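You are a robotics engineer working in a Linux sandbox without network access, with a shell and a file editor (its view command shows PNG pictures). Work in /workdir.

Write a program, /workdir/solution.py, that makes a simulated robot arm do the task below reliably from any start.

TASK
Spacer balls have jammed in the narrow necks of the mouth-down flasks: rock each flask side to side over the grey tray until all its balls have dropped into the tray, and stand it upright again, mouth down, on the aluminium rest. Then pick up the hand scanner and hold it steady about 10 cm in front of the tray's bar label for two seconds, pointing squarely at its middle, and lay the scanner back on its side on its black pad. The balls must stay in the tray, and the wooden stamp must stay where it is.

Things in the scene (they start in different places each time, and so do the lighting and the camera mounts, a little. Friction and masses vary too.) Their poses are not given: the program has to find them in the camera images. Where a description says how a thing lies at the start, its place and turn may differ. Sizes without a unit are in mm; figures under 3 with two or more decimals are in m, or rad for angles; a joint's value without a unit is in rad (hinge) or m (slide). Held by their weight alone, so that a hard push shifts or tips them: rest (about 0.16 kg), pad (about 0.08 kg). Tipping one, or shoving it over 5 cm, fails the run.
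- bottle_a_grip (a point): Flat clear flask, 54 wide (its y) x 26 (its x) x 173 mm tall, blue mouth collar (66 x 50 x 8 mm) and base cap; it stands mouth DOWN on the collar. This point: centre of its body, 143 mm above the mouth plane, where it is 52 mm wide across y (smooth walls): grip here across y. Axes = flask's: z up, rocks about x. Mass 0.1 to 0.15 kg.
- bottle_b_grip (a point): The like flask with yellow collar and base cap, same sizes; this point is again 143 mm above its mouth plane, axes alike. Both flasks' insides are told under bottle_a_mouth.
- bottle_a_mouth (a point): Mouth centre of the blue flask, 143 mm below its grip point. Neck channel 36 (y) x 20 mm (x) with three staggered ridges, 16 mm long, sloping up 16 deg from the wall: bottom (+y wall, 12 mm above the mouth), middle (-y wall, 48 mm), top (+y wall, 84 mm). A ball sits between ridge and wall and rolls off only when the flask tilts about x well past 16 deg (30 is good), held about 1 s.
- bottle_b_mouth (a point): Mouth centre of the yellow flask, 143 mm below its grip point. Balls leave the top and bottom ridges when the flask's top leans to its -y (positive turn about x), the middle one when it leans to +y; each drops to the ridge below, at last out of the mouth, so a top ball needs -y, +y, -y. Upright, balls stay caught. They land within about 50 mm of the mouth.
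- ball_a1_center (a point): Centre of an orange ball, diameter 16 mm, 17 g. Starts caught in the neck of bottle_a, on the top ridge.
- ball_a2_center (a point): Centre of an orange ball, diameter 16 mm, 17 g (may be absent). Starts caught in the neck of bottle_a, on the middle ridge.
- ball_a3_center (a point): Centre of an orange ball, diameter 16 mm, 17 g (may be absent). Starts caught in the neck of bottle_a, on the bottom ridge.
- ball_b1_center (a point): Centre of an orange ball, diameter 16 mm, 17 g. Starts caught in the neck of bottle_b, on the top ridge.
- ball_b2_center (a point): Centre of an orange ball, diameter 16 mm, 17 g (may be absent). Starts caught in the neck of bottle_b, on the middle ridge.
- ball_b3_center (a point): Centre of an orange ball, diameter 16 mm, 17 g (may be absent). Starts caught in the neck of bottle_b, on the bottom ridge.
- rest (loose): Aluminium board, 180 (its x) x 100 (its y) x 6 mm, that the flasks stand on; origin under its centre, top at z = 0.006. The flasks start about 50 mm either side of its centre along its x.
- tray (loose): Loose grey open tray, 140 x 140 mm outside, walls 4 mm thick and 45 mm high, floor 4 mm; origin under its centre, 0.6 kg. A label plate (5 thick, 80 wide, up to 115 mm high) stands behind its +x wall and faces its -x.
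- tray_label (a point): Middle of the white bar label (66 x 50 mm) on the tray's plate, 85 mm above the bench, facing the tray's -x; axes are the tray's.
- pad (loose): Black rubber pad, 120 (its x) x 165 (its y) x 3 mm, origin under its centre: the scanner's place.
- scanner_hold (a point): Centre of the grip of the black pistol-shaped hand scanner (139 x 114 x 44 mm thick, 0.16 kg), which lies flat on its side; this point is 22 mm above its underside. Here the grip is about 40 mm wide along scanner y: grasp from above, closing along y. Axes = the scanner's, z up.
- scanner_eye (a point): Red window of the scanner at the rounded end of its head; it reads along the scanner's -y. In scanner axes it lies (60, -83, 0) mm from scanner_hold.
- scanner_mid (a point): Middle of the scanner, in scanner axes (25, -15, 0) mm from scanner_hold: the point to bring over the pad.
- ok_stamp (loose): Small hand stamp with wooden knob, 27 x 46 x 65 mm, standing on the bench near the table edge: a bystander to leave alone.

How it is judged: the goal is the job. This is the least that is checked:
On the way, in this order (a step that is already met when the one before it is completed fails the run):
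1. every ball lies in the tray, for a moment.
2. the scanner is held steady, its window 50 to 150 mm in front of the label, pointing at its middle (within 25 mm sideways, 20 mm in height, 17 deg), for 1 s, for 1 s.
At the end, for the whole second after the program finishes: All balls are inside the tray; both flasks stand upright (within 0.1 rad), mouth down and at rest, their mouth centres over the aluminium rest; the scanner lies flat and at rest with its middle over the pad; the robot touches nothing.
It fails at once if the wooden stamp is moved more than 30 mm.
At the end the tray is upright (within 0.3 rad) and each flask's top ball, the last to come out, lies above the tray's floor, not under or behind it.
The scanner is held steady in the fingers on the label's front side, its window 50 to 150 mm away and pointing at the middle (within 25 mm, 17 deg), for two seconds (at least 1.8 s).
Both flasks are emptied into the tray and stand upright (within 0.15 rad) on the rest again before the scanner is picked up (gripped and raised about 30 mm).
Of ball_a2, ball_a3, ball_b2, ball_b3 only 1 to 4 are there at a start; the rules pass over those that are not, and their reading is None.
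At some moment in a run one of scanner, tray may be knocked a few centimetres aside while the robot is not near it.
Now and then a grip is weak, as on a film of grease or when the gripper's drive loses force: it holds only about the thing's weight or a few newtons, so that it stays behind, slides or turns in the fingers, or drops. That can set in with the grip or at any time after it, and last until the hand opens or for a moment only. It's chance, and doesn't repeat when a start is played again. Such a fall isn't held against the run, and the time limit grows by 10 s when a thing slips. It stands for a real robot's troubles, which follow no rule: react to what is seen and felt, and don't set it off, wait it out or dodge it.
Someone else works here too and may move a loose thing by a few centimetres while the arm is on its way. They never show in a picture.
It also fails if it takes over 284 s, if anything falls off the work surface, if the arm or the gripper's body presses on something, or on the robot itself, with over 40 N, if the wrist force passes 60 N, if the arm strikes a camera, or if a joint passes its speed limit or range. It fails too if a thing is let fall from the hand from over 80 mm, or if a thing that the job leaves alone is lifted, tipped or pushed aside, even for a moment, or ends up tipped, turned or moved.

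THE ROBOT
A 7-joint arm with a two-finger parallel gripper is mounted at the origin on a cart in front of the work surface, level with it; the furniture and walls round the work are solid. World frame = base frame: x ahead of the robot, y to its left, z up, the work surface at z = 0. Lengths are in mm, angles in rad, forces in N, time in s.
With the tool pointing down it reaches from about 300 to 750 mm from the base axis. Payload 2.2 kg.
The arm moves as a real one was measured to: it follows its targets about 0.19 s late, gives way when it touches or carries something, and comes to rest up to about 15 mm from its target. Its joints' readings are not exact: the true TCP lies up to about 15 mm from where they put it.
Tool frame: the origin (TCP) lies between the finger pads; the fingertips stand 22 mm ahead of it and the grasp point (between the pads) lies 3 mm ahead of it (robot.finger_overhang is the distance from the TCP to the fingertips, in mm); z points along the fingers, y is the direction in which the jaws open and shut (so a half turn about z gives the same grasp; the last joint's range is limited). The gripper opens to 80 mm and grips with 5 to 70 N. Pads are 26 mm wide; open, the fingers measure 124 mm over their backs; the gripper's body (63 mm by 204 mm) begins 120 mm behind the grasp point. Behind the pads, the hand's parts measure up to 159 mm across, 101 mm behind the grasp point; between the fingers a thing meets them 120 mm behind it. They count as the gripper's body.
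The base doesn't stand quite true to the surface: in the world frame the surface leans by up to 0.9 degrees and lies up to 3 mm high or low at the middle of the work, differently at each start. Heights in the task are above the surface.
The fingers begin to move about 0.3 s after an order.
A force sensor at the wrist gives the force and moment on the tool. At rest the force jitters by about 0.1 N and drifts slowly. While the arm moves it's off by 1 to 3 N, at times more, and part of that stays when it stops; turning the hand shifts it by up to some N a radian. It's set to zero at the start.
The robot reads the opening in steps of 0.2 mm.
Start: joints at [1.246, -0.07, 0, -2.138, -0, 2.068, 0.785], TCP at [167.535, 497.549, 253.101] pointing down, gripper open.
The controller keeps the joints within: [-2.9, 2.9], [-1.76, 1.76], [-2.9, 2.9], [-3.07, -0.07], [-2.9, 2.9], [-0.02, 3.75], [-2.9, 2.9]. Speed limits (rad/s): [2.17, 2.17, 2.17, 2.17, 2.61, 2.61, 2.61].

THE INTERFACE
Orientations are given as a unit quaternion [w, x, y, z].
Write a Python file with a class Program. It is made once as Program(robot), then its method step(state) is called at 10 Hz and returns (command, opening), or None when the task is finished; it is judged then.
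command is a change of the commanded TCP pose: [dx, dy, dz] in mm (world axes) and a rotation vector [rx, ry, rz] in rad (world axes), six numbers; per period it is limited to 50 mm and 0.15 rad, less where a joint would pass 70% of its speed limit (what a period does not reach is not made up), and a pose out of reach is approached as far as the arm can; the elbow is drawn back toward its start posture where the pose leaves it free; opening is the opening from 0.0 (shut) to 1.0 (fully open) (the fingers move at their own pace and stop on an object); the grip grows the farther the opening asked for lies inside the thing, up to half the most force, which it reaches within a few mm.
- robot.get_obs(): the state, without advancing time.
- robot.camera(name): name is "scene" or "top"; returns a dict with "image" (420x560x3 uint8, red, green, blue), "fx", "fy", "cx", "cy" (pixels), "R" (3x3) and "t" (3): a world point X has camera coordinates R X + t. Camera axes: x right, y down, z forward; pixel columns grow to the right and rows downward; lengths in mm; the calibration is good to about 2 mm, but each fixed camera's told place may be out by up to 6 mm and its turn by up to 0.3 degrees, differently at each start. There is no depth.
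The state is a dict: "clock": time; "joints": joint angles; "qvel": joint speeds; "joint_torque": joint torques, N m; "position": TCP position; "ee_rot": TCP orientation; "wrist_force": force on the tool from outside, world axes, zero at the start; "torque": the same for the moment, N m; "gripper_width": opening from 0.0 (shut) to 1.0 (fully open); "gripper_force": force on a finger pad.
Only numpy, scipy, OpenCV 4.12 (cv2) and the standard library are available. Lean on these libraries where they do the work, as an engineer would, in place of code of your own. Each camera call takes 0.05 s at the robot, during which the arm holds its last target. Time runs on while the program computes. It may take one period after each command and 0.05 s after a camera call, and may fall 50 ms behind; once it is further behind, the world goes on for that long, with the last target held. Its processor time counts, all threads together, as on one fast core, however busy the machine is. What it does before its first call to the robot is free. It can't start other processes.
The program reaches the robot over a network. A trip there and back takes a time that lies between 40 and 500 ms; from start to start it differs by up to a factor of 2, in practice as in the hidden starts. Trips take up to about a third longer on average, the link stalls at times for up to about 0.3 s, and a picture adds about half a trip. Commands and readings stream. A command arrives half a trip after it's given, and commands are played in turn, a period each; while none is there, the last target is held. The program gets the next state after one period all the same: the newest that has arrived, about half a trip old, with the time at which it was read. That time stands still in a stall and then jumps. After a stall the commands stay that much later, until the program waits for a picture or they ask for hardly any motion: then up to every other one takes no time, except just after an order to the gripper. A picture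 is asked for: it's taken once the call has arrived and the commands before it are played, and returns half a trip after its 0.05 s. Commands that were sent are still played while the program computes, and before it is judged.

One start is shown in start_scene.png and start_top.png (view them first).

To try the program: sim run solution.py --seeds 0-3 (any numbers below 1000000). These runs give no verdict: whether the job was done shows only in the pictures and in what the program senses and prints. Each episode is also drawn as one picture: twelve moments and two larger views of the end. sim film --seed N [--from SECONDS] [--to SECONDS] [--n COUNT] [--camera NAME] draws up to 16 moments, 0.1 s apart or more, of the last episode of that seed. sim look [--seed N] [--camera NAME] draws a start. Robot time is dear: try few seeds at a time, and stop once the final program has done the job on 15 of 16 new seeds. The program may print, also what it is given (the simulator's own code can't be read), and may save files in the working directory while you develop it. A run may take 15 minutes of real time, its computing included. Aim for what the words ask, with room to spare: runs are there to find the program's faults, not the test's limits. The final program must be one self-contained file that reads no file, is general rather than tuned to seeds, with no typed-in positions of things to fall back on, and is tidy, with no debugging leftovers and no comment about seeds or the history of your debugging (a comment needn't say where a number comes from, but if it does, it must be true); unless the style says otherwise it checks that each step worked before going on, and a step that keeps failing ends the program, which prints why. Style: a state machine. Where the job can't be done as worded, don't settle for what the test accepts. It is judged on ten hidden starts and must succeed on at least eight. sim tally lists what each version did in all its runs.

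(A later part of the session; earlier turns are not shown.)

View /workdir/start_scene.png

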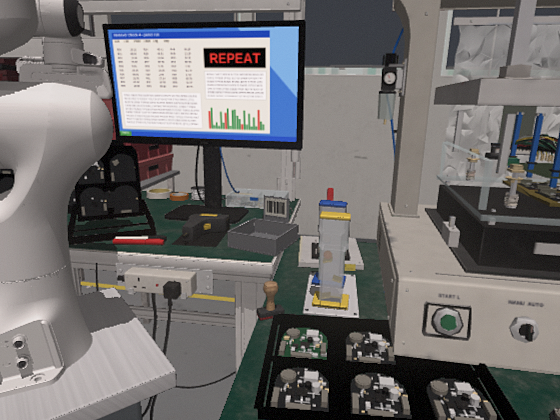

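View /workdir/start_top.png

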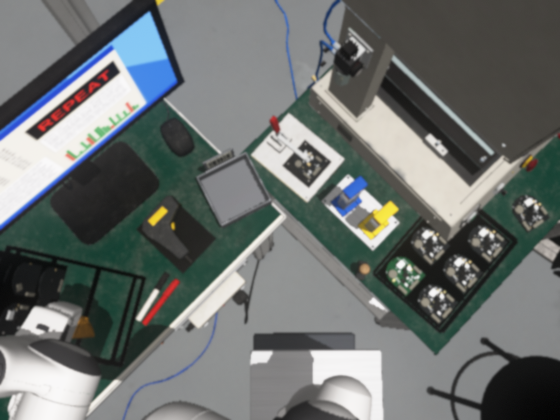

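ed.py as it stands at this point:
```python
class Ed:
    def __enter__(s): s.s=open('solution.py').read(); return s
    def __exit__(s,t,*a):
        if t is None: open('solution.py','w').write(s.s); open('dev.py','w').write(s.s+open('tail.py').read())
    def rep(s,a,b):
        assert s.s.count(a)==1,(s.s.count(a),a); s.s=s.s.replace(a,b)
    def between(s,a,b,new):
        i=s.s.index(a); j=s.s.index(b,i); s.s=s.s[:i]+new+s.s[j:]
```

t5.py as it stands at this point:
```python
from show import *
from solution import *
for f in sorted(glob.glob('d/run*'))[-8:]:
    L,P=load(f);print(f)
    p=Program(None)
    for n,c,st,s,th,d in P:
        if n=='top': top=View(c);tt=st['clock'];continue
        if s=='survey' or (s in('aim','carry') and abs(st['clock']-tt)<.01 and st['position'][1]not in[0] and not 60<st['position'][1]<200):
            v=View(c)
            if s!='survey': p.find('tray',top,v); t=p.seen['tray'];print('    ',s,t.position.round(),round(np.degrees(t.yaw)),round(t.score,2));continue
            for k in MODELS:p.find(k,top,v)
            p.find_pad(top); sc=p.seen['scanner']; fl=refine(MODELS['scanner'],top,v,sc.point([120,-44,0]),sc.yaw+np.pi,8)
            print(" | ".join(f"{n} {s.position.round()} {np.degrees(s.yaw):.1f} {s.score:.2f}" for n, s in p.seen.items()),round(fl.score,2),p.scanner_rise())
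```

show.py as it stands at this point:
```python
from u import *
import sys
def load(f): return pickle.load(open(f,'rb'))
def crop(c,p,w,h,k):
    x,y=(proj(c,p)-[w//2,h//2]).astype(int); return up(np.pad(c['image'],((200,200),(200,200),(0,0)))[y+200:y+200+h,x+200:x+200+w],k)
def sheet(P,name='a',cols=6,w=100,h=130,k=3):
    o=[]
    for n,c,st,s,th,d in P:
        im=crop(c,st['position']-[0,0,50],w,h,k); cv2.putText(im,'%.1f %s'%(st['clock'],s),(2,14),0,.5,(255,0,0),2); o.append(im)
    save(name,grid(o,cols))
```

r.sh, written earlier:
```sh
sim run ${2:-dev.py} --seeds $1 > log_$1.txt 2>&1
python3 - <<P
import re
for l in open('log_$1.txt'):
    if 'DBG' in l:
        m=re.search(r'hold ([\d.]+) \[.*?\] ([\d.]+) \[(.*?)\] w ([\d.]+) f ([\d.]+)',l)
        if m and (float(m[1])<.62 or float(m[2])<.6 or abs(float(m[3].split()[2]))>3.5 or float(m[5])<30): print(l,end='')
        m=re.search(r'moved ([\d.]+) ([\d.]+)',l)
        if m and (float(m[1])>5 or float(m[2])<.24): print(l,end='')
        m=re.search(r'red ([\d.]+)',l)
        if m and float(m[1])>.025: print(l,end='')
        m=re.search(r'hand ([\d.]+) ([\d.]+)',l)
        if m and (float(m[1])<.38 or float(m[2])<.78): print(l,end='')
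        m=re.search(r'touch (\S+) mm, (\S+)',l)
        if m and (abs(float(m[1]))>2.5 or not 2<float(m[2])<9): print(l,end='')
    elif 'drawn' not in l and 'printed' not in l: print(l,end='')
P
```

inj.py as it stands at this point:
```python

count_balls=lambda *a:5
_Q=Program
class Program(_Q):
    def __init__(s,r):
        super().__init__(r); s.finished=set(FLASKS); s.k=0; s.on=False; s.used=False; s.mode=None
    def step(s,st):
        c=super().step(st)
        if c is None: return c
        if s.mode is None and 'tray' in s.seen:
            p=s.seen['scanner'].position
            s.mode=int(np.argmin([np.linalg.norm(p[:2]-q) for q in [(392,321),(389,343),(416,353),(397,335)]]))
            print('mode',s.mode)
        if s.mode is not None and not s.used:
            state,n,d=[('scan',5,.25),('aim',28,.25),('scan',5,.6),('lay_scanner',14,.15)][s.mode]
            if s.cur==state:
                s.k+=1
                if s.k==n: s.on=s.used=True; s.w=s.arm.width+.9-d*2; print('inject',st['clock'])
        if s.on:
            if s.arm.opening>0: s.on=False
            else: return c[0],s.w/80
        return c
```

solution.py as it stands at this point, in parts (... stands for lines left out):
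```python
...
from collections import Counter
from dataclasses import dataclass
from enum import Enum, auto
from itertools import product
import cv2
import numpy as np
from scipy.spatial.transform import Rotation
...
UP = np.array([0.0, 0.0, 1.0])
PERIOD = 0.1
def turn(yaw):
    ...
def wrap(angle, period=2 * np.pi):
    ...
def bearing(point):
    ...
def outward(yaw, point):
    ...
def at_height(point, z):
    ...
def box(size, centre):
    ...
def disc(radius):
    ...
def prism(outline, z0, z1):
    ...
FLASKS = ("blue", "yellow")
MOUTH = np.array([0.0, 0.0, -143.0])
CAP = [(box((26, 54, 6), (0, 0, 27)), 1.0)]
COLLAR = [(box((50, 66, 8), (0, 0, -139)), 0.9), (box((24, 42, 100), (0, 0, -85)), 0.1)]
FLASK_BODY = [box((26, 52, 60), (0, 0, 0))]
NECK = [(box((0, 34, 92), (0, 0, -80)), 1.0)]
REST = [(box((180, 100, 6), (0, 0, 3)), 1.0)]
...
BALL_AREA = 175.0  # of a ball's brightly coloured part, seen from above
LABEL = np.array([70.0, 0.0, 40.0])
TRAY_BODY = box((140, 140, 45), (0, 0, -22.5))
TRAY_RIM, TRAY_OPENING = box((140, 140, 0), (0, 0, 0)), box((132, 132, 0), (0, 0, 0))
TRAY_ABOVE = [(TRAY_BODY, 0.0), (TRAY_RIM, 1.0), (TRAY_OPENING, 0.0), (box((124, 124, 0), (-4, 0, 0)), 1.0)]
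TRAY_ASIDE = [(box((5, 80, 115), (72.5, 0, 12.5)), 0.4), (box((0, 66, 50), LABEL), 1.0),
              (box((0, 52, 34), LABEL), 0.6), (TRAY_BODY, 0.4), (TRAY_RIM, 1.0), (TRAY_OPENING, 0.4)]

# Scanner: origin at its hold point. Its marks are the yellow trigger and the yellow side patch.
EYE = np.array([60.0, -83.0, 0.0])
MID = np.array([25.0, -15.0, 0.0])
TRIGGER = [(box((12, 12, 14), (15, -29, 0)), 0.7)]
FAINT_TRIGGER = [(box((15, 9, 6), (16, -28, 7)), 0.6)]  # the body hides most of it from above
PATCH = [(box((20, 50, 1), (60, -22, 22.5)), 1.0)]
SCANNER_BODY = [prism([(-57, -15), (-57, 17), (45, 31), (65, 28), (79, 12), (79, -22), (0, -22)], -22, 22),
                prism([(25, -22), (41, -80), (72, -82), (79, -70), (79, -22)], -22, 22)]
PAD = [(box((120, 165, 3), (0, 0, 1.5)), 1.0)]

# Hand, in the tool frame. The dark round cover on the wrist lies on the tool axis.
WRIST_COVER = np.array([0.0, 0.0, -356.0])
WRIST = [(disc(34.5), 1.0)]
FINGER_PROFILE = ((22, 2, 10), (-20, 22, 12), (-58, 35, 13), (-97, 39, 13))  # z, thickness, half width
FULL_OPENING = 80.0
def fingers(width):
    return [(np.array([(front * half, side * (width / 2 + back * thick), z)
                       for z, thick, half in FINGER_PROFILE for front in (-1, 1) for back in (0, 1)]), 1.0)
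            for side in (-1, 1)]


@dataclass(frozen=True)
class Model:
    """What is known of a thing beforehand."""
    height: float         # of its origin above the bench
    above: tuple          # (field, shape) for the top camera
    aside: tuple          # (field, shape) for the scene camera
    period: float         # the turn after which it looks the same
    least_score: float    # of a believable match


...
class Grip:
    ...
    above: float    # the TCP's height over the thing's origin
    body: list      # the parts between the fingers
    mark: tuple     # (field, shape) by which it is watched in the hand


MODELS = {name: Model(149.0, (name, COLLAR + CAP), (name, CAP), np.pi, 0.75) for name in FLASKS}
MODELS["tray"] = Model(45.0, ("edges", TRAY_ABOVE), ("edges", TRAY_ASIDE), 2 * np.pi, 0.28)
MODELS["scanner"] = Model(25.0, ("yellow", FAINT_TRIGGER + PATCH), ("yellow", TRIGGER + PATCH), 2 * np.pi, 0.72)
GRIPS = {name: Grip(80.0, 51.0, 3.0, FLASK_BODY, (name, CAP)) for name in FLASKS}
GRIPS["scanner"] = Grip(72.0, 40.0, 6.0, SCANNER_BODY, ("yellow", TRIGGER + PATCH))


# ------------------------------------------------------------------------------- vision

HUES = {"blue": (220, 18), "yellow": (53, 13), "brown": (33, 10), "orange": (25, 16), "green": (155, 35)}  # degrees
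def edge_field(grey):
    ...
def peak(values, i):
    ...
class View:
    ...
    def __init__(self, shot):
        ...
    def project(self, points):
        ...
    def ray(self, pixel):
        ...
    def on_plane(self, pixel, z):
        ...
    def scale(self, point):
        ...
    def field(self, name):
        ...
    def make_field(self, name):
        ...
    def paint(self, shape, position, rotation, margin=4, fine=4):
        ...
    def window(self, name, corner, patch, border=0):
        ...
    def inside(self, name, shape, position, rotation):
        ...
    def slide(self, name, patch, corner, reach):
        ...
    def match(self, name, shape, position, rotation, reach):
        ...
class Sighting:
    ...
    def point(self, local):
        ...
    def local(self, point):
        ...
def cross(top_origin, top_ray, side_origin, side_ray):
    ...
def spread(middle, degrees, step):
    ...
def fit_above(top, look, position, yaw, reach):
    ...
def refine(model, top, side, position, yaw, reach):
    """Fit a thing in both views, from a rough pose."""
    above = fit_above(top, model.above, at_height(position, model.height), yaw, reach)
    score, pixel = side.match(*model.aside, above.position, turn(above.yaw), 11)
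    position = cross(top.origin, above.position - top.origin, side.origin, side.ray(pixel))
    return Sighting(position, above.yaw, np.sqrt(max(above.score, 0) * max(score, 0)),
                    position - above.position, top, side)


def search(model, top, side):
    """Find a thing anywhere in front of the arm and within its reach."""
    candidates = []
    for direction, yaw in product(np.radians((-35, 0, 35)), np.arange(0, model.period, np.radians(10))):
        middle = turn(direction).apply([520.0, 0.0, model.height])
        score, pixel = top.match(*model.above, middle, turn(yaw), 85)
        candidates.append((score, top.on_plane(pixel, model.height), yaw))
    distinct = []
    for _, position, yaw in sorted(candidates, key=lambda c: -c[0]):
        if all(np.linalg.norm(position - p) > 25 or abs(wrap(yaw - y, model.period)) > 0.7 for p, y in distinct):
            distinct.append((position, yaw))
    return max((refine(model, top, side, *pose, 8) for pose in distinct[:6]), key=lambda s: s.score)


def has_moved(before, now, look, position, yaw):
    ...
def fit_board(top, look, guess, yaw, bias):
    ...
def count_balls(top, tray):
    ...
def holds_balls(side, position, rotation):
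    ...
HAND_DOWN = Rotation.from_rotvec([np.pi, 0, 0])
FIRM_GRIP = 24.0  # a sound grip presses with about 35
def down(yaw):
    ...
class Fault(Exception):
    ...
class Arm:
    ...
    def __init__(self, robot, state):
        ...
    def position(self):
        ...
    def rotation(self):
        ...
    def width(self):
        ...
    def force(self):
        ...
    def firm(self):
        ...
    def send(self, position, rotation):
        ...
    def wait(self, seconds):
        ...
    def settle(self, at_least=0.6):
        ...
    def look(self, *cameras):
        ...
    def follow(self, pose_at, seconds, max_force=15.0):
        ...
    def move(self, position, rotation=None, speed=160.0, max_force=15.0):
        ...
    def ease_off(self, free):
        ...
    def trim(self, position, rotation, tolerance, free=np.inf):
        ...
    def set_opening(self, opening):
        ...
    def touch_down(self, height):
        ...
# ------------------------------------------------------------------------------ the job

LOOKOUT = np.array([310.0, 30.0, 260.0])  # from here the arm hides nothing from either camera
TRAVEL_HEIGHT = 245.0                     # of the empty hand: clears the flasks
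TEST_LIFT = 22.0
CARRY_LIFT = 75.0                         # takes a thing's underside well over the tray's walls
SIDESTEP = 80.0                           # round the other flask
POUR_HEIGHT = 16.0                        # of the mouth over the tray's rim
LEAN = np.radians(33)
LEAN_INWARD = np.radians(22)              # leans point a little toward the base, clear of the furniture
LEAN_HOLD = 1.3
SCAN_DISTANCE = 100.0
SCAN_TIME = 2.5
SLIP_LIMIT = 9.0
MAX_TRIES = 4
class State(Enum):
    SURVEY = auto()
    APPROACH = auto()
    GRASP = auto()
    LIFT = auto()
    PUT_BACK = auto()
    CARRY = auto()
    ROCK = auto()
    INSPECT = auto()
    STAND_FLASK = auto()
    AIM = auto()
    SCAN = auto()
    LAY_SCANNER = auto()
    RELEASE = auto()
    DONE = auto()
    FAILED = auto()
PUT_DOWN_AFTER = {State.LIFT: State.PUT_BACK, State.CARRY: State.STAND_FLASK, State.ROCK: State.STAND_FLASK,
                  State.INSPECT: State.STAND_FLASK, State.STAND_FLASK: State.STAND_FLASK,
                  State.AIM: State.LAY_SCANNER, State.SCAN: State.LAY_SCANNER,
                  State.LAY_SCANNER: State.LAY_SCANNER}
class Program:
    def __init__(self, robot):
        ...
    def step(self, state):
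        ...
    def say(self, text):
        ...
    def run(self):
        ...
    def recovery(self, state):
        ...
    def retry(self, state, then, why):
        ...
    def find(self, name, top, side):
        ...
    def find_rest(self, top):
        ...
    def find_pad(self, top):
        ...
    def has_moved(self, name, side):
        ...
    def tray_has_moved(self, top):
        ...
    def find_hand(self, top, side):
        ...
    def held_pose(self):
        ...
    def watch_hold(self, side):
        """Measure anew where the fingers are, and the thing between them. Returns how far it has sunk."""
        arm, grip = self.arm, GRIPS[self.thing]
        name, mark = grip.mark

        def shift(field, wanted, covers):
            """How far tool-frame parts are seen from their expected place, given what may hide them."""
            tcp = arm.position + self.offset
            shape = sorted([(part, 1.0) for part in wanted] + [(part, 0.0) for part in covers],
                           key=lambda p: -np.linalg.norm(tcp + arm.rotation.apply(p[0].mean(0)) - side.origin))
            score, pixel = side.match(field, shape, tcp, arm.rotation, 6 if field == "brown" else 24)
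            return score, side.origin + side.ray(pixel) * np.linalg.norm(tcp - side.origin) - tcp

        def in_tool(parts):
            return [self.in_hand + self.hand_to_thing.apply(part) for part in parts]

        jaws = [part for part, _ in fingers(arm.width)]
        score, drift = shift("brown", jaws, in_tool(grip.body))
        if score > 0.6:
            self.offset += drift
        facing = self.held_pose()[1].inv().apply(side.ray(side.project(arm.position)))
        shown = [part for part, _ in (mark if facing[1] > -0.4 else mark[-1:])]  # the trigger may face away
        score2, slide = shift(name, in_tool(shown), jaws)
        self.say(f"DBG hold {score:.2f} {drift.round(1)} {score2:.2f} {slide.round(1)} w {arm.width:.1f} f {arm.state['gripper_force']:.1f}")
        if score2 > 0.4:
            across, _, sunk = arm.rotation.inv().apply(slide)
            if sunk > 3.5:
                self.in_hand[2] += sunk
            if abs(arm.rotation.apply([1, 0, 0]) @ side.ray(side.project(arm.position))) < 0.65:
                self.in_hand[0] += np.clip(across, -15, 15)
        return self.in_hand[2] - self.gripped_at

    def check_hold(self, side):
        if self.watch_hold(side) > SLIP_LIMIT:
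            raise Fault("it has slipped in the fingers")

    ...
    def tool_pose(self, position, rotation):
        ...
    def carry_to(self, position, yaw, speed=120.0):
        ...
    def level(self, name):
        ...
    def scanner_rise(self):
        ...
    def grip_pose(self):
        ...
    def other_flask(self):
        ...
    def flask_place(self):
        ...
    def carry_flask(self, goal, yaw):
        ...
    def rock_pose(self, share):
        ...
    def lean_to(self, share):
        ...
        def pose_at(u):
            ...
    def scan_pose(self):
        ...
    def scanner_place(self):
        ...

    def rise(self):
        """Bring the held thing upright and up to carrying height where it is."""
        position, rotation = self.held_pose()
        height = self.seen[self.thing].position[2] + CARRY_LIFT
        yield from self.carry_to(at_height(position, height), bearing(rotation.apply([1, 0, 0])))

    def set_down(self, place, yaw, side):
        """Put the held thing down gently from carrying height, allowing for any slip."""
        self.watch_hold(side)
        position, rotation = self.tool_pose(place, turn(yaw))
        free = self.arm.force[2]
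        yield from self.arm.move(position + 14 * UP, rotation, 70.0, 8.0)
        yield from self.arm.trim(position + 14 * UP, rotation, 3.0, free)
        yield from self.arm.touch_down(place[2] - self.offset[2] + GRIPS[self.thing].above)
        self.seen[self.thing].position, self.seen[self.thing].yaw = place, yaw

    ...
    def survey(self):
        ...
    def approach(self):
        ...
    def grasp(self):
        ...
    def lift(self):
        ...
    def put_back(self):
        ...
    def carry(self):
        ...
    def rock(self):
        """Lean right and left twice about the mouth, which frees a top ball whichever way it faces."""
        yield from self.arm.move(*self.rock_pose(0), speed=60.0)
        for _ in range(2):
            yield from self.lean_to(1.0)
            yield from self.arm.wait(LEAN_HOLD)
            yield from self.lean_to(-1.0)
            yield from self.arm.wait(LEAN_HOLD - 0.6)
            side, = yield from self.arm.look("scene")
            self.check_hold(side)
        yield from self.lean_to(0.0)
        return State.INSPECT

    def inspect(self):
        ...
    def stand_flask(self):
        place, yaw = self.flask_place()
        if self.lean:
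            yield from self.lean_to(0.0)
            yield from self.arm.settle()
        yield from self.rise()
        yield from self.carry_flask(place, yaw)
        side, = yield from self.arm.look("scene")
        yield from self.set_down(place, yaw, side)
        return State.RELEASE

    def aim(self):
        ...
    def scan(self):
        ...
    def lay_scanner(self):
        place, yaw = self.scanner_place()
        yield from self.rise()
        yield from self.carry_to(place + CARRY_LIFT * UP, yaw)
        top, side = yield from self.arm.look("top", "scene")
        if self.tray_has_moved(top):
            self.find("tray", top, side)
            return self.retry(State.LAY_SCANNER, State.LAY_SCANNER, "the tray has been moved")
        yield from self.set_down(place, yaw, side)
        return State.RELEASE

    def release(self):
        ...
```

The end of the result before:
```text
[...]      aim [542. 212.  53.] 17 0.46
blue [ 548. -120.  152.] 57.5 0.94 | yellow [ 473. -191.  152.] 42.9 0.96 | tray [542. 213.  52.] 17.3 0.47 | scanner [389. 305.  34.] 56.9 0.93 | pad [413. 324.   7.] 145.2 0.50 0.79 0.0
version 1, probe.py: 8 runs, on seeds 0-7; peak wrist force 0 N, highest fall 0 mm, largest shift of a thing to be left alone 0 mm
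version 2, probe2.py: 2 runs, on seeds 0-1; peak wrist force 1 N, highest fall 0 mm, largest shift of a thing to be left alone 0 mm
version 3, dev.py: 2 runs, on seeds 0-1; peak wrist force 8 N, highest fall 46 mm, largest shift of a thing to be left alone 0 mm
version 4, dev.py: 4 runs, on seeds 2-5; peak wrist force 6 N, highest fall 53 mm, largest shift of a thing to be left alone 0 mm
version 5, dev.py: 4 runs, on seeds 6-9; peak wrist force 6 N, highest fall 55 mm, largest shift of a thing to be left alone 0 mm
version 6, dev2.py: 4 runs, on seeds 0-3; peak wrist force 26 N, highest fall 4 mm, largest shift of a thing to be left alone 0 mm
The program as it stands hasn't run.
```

```bash
cd /workdir; python3 - <<'E'
from ed import Ed
with Ed() as e:
    e.rep("FAINT_TRIGGER = [(box((15, 9, 6), (16, -28, 7)), 0.6)]  # the body hides most of it from above\n","ROUND_TRIGGER = [(box((28, 24, 14), (15, -31, 0)), 1.0)]\n")
    e.rep('''MODELS["scanner"] = Model(25.0, ("yellow", FAINT_TRIGGER + PATCH), ("yellow", TRIGGER + PATCH), 2 * np.pi, 0.72)''','''MODELS["scanner"] = Model(25.0, ("yellow", PATCH), ("yellow", TRIGGER + PATCH), 2 * np.pi, 0.6,
                          ("yellow", ROUND_TRIGGER))''')
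    e.rep("# of a believable match\n","# of a believable match\n    sign: tuple = None    # (field, shape) that must show from above: it tells front from back\n")
    e.between("    return Sighting(position, above.yaw","\n\ndef search",'''    score = np.sqrt(max(above.score, 0) * max(score, 0))
    if model.sign and top.inside(*model.sign, above.position, turn(above.yaw)).max() < 0.15:
        score /= 2
    return Sighting(position, above.yaw, score, position - above.position, top, side)
''')
    e.rep("POUR_HEIGHT = 16.0","POUR_HEIGHT = 14.0")
E
python3 t5.py | grep scanner | cut -d'|' -f4,5; time bash r.sh 10-13
```

```text
 scanner [410. 361.  32.] 51.4 0.90 | pad [427. 339.   7.] 127.1 0.49 0.39 0.0
 scanner [405. 444.  32.] 15.8 0.89 | pad [427. 338.   7.] 126.8 0.51 0.36 0.0
 scanner [405. 444.  32.] 16.0 0.89 | pad [427. 338.   7.] 126.9 0.52 0.36 0.0
 scanner [386. 331.  26.] 33.8 0.90 | pad [404. 321.  -0.] 125.6 0.56 0.38 0.0
 scanner [325. 296.  25.] 42.5 0.90 | pad [404. 322.  -0.] 125.6 0.49 0.39 0.0
 scanner [325. 296.  26.] 41.0 0.90 | pad [404. 322.  -0.] 125.6 0.49 0.38 0.0
 scanner [378. 310.  26.] 40.0 0.90 | pad [404. 322.  -0.] 125.8 0.49 0.38 0.0
 scanner [376. 365.  27.] 49.5 0.91 | pad [399. 342.   1.] 141.1 0.45 0.39 0.0
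 scanner [376. 365.  27.] 48.9 0.92 | pad [399. 342.   2.] 141.6 0.41 0.4 0.0
 scanner [375. 365.  27.] 48.0 0.92 | pad [399. 342.   1.] 141.5 0.41 0.4 0.0
 scanner [366. 332.  27.] 51.2 0.92 | pad [399. 338.   1.] 140.6 0.44 0.4 0.0
 scanner [385. 350.  24.] 56.9 0.89 | pad [410. 333.  -0.] 137.9 0.41 0.4 0.0
 scanner [384. 350.  24.] 56.1 0.89 | pad [410. 333.  -1.] 137.4 0.42 0.4 0.0
 scanner [385. 349.  24.] 57.3 0.89 | pad [410. 333.  -1.] 137.4 0.43 0.4 0.0
 scanner [384. 350.  24.] 56.5 0.89 | pad [410. 333.  -1.] 137.4 0.42 0.4 0.0
 scanner [365. 321.  24.] 49.6 0.89 | pad [408. 331.  -1.] 137.5 0.45 0.4 0.0
 scanner [415. 352.  27.] 59.2 0.94 | pad [442. 339.   0.] 144.8 0.50 0.4 0.0
 scanner [414. 321.  27.] 52.3 0.94 | pad [438. 342.  -0.] 138.5 0.51 0.4 0.0
 scanner [389. 343.  24.] 62.9 0.92 | pad [410. 327.  -4.] 145.0 0.47 0.39 0.0
 scanner [379. 318.  24.] 54.8 0.93 | pad [404. 334.  -3.] 139.1 0.41 0.41 0.0
 scanner [374. 319.  23.] 51.1 0.92 | pad [403. 334.  -3.] 139.2 0.42 0.41 0.0
 scanner [396. 335.  21.] 59.7 0.95 | pad [425. 325.  -3.] 144.4 0.53 0.41 0.0
 scanner [405. 310.  38.] 60.1 0.73 | pad [413. 352.  -3.] 138.1 0.44 0.39 16.395420238527038
 scanner [423. 303.  21.] 82.3 0.85 | pad [413. 352.  -3.] 141.6 0.47 0.42 0.0
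 scanner [422. 304.  21.] 81.1 0.85 | pad [414. 352.  -3.] 141.7 0.47 0.43 0.0
 scanner [423. 303.  21.] 82.4 0.85 | pad [414. 352.  -3.] 141.5 0.47 0.43 0.0
 scanner [392. 321.  34.] 59.4 0.94 | pad [412. 324.   8.] 145.1 0.56 0.4 0.0
 scanner [336. 315.  33.] 28.7 0.92 | pad [412. 325.   8.] 145.0 0.48 0.39 0.0
 scanner [389. 307.  33.] 55.3 0.94 | pad [413. 324.   7.] 145.2 0.50 0.4 0.0
seed 10: ran (158.37 s, 1.09 s of it while the program computed)
  peaks (forces smoothed over 0.04 s; joint_speed as a share of its limit): {'wrist_N': 4.9, 'joint_speed': 0.41}; upsets: ['scanner knocked at 12.8 s']
    d/run_1799223749552028.pkl
       3.7 s  about 0 balls in the tray; finished: []
      59.1 s  about 3 balls in the tray; finished: ['yellow']
     115.9 s  about 5 balls in the tray; finished: ['blue', 'yellow']
     134.4 s  DBG hold 0.89 [ 0.7 -0.1  1.2] 0.23 [-36.2  23.4   5.2] w 42.0 f 34.2
     140.5 s  DBG hold 0.89 [-0.2 -0.1 -0.9] 0.20 [-37.   24.5   7.4] w 42.0 f 34.2
     156.8 s  about 5 balls in the tray; finished: ['blue', 'scanner', 'yellow']
     156.8 s  done
seed 11: ran (156.94 s, 1.33 s of it while the program computed)
  peaks (forces smoothed over 0.04 s; joint_speed as a share of its limit): {'wrist_N': 3.59, 'joint_speed': 0.47}; upsets: ['tray knocked at 18.4 s']
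    d/run_1799223749227492.pkl
       3.5 s  about 0 balls in the tray; finished: []
      60.6 s  about 2 balls in the tray; finished: ['yellow']
     115.3 s  about 5 balls in the tray; finished: ['blue', 'yellow']
     155.3 s  about 5 balls in the tray; finished: ['blue', 'scanner', 'yellow']
     155.3 s  done
seed 12: ran (155.54 s, 1.48 s of it while the program computed)
  peaks (forces smoothed over 0.04 s; joint_speed as a share of its limit): {'wrist_N': 4.91, 'joint_speed': 0.46}; upsets: ['scanner knocked at 12.0 s']
    d/run_1799223749810666.pkl
       3.6 s  about 0 balls in the tray; finished: []
      57.8 s  about 3 balls in the tray; finished: ['blue']
     112.8 s  about 5 balls in the tray; finished: ['blue', 'yellow']
    DBG touch -3.5 mm, 4.5 N
     153.9 s  about 5 balls in the tray; finished: ['blue', 'scanner', 'yellow']
     153.9 s  done
seed 13: ran (166.91 s, 0.97 s of it while the program computed)
  peaks (forces smoothed over 0.04 s; joint_speed as a share of its limit): {'wrist_N': 4.22, 'joint_speed': 0.47}; upsets: ['tray was moved 32 mm at 20.1 s', 'scanner knocked at 39.4 s']
    d/run_1799223748615685.pkl
       3.5 s  about 0 balls in the tray; finished: []
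    DBG moved 26.4 0.30 [0.4 2.8]
      23.5 s  CARRY (blue): the tray has been moved
      67.5 s  about 2 balls in the tray; finished: ['blue']
     122.2 s  about 3 balls in the tray; finished: ['blue', 'yellow']
     165.3 s  about 3 balls in the tray; finished: ['blue', 'scanner', 'yellow']
     165.3 s  done
4 run

real	7m16.227s
user	0m0.069s
sys	0m0.020s
```

```bash
cd /workdir; cat > t6.py <<'E'
from show import *
from solution import *
import sys
o=[]
for f in sorted(glob.glob('d/run*'))[-int(sys.argv[1]):]:
    L,P=load(f)
    Q=[p for p in P if p[3]=='scan']
    if not Q: continue
    t,s=Q[-2:]; pos,yaw=t[5]['seen']['tray']; tr=Sighting(pos,yaw,0)
    # rectified top view at the scanner's upper face, tray frame
    tv=View(t[1]); b=fit_above(View([p for p in P if p[3]=='survey' and p[0]=='top'][-1][1]),MODELS['tray'].above,at_height(pos,45),yaw,10)
    X,Y=np.meshgrid(np.arange(110,-130,-.6),np.arange(110,-110,-.6),indexing='ij')
    uv=tv.project(b.point(np.stack([X,Y,0*X+62],-1).reshape(-1,3))).reshape(*X.shape,2).astype(np.float32)
    im=(255*cv2.remap(tv.rgb,uv[...,0],uv[...,1],cv2.INTER_CUBIC).clip(0,1)**.6).astype(np.uint8)
    cv2.line(im,(183,0),(183,400),(255,0,0));cv2.line(im,(100,233),(266,233),(255,0,0))
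    sv=View(s[1]); c=crop(s[1],tr.point([-60,-20,40]),100,100,4)
    st=[l[0] for l in L if l[2]=='scan']; p=np.array([x['position'] for x in st]); print(f,'hold',round(st[-1]['clock']-st[0]['clock'],1),'s, range',np.ptp(p,axis=0).round(1),'eye height',round(p[-1,2]+s[5]['offset'][2]-s[5]['in_hand'][2]-pos[2]+45,1))
    o.append(np.hstack([im,c]))
save('a',grid(o,2))
E
python3 t6.py 4
```

View /workdir/pics/a.png

```text
d/run_1799223748615685.pkl hold 2.9 s, range [0.1 0.6 0.1] eye height 84.9
d/run_1799223749227492.pkl hold 2.9 s, range [0.1 0.1 0.1] eye height 84.4
d/run_1799223749552028.pkl hold 2.9 s, range [0.1 0.1 0. ] eye height 84.6
d/run_1799223749810666.pkl hold 2.9 s, range [0.1 0.3 0.1] eye height 83.6
```

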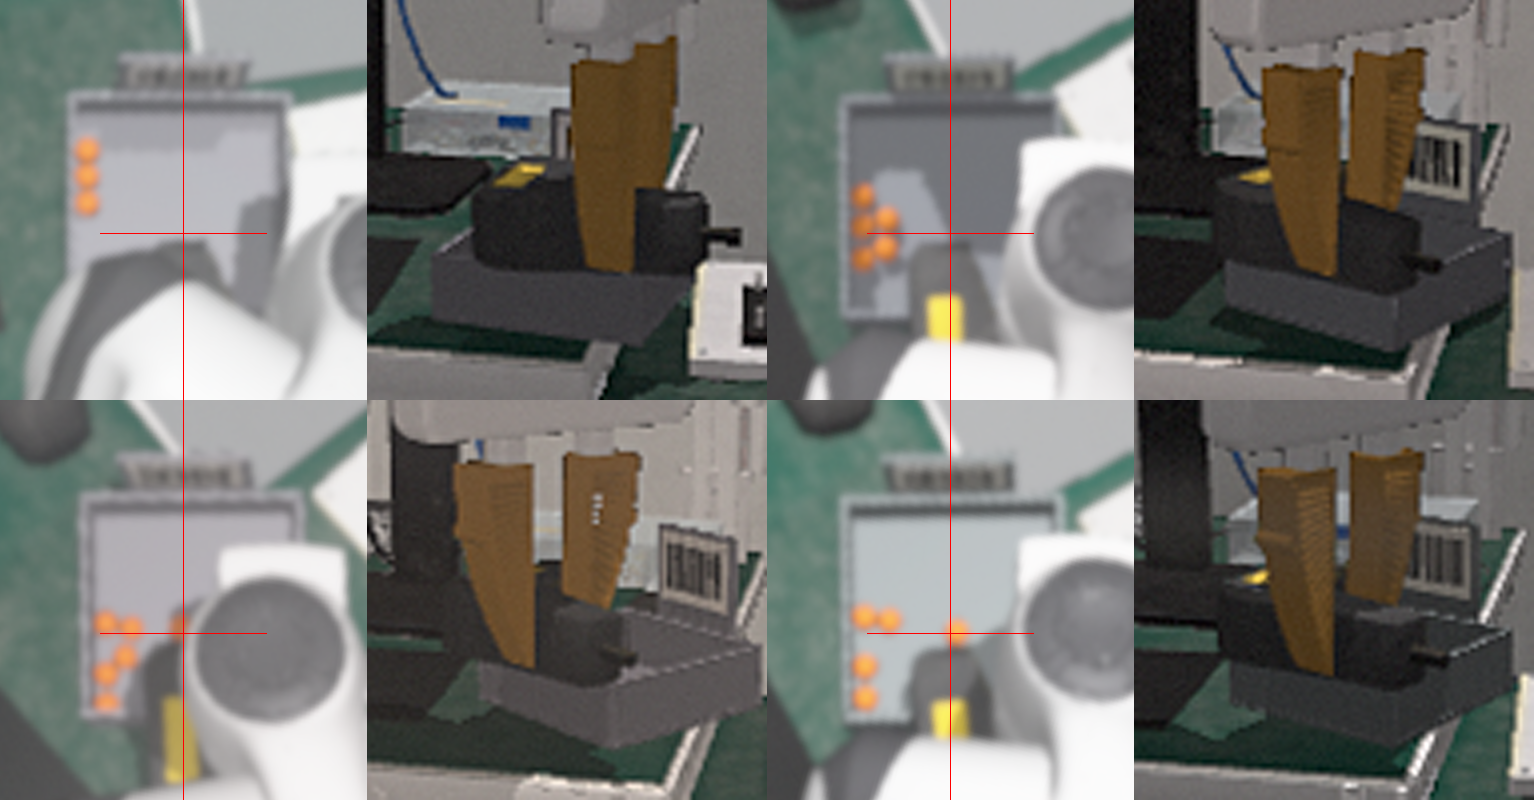

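```bash
cd /workdir; python3 - <<'E'
from ed import Ed
with Ed() as e:
    e.rep('''        self.watch_hold(side)
        position, rotation = self.tool_pose(place''','''        position, rotation = self.tool_pose(place''')
    e.rep("def set_down(self, place, yaw, side):","def set_down(self, place, yaw):")
    e.rep('''        side, = yield from self.arm.look("scene")
        yield from self.set_down(place, yaw, side)''','''        side, = yield from self.arm.look("scene")
        self.watch_hold(side)
        yield from self.set_down(place, yaw)''')
    e.rep('''        yield from self.set_down(place, yaw, side)''','''        if self.watch_hold(side) > SLIP_LIMIT:
            self.finished.discard("scanner")  # it may have sunk during the scan, hidden by a finger
        yield from self.set_down(place, yaw)''')
    e.rep("if score2 > 0.4:","if score2 > 0.45:")
E
sed -i "s/\[('scan',5,.25),('aim',28,.25),('scan',5,.6),('lay_scanner',14,.15)\]/[('scan',5,.02),('aim',30,.0),('lay_scanner',16,-3),('scan',5,-.06)]/" inj.py
cat dev.py inj.py > dev2.py; time bash r.sh 0-3 dev2.py; python3 - <<'E'
from show import *
o=[]
for f in sorted(glob.glob('d/run*'))[-4:]:
  L,P=load(f)
  Q=[p for p in P if p[0]=='scene' and p[3]=='lay_scanner'][:1] or [P[1]]
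  Q+=[p for p in P if p[3]=='survey'][2:4]+[p for p in P if p[3]=='survey'][-2:]
  while len(Q)<5:Q.append(Q[-1])
  o+=[crop(p[1],np.array([430,270,40.]),130,110,3) for p in Q]
save('a',(255*(grid(o,5)/255)**.7).astype(np.uint8))
E
```

View /workdir/pics/a.png

```text
seed 0: ran (105.98 s, 1.27 s of it while the program computed)
  peaks (forces smoothed over 0.04 s; joint_speed as a share of its limit): {'wrist_N': 6.76, 'joint_speed': 0.45}; upsets: ['scanner knocked at 62.4 s']
    d/run_1799224227964374.pkl
       3.5 s  about 5 balls in the tray; finished: ['blue', 'yellow']
    mode 0
      16.1 s  DBG hold 0.92 [-0.6 -0.1 -1.1] 0.46 [ 18.4 -20.3 -37.3] w 39.2 f 35.1
      16.1 s  LIFT (scanner): it has slipped in the fingers
      26.1 s  about 5 balls in the tray; finished: ['blue', 'yellow']
      37.0 s  weak grip (13 N): gripping again
    inject 48.925
      49.7 s  SCAN (scanner): the grip has gone weak
      52.9 s  DBG hold 0.92 [-0.2  0.4  1.1] 0.75 [ 2.  -0.9 -0.2] w 40.7 f 16.0
      64.8 s  about 5 balls in the tray; finished: ['blue', 'yellow']
    DBG touch 3.8 mm, 7.3 N
     104.5 s  about 5 balls in the tray; finished: ['blue', 'scanner', 'yellow']
     104.5 s  done
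seed 1: ran (77.36 s, 1.27 s of it while the program computed)
  peaks (forces smoothed over 0.04 s; joint_speed as a share of its limit): {'wrist_N': 5.36, 'joint_speed': 0.46}; upsets: ['tray knocked at 32.5 s']
    d/run_1799224227950362.pkl
       3.5 s  about 5 balls in the tray; finished: ['blue', 'yellow']
    mode 1
      18.4 s  DBG hold 0.93 [0.  0.3 1.1] 0.59 [ 1.7 -0.7 -0.1] w 40.6 f 34.3
    inject 19.8
      20.6 s  AIM (scanner): the grip has gone weak
      23.9 s  DBG hold 0.92 [0.1 0.1 0.5] 0.69 [ 2.8 -1.4 -0.7] w 41.7 f 7.8
      36.3 s  about 5 balls in the tray; finished: ['blue', 'yellow']
      75.7 s  about 5 balls in the tray; finished: ['blue', 'scanner', 'yellow']
      75.7 s  done
seed 2: ran (76.65 s, 1.16 s of it while the program computed)
  peaks (forces smoothed over 0.04 s; joint_speed as a share of its limit): {'wrist_N': 30.29, 'joint_speed': 0.43}; upsets: ['tray was moved 19 mm at 9.4 s', 'tray knocked at 42.1 s']
    d/run_1799224227744603.pkl
       3.7 s  about 5 balls in the tray; finished: ['blue', 'yellow']
    mode 2
    DBG moved 16.9 0.43 [ 6.1 -0.1]
    inject 30.5167
      32.9 s  DBG hold 0.92 [-1.1  1.   2.1] 0.25 [  2.8 -14.5 -49.3] w 47.7 f 0.0
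    DBG touch 35.9 mm, 6.1 N
      44.4 s  about 5 balls in the tray; finished: ['blue', 'scanner', 'yellow']
    DBG moved 5.7 0.44 [-0.4 -2.2]
      75.1 s  about 5 balls in the tray; finished: ['blue', 'scanner', 'yellow']
      75.1 s  done
seed 3: ran (85.34 s, 1.1 s of it while the program computed)
  peaks (forces smoothed over 0.04 s; joint_speed as a share of its limit): {'wrist_N': 4.99, 'joint_speed': 0.45}; upsets: ['tray was moved 25 mm at 5.8 s', 'tray knocked at 27.9 s']
    d/run_1799224227981945.pkl
       3.6 s  about 5 balls in the tray; finished: ['blue', 'yellow']
    mode 3
    DBG moved 22.2 0.35 [2.1 2.3]
    inject 24.6667
      25.5 s  SCAN (scanner): the grip has gone weak
    DBG moved 63.6 0.25 [-25.    6.2]
      29.0 s  LAY_SCANNER (scanner): the tray has been moved
      30.9 s  DBG hold 0.93 [-0.4 -0.  -0.8] 0.46 [ 1.4 -1.9 -5. ] w 41.2 f 5.4
      43.6 s  about 5 balls in the tray; finished: ['blue', 'yellow']
      83.8 s  about 5 balls in the tray; finished: ['blue', 'scanner', 'yellow']
      83.8 s  done
4 run

real	4m58.616s
user	0m0.061s
sys	0m0.026s
```

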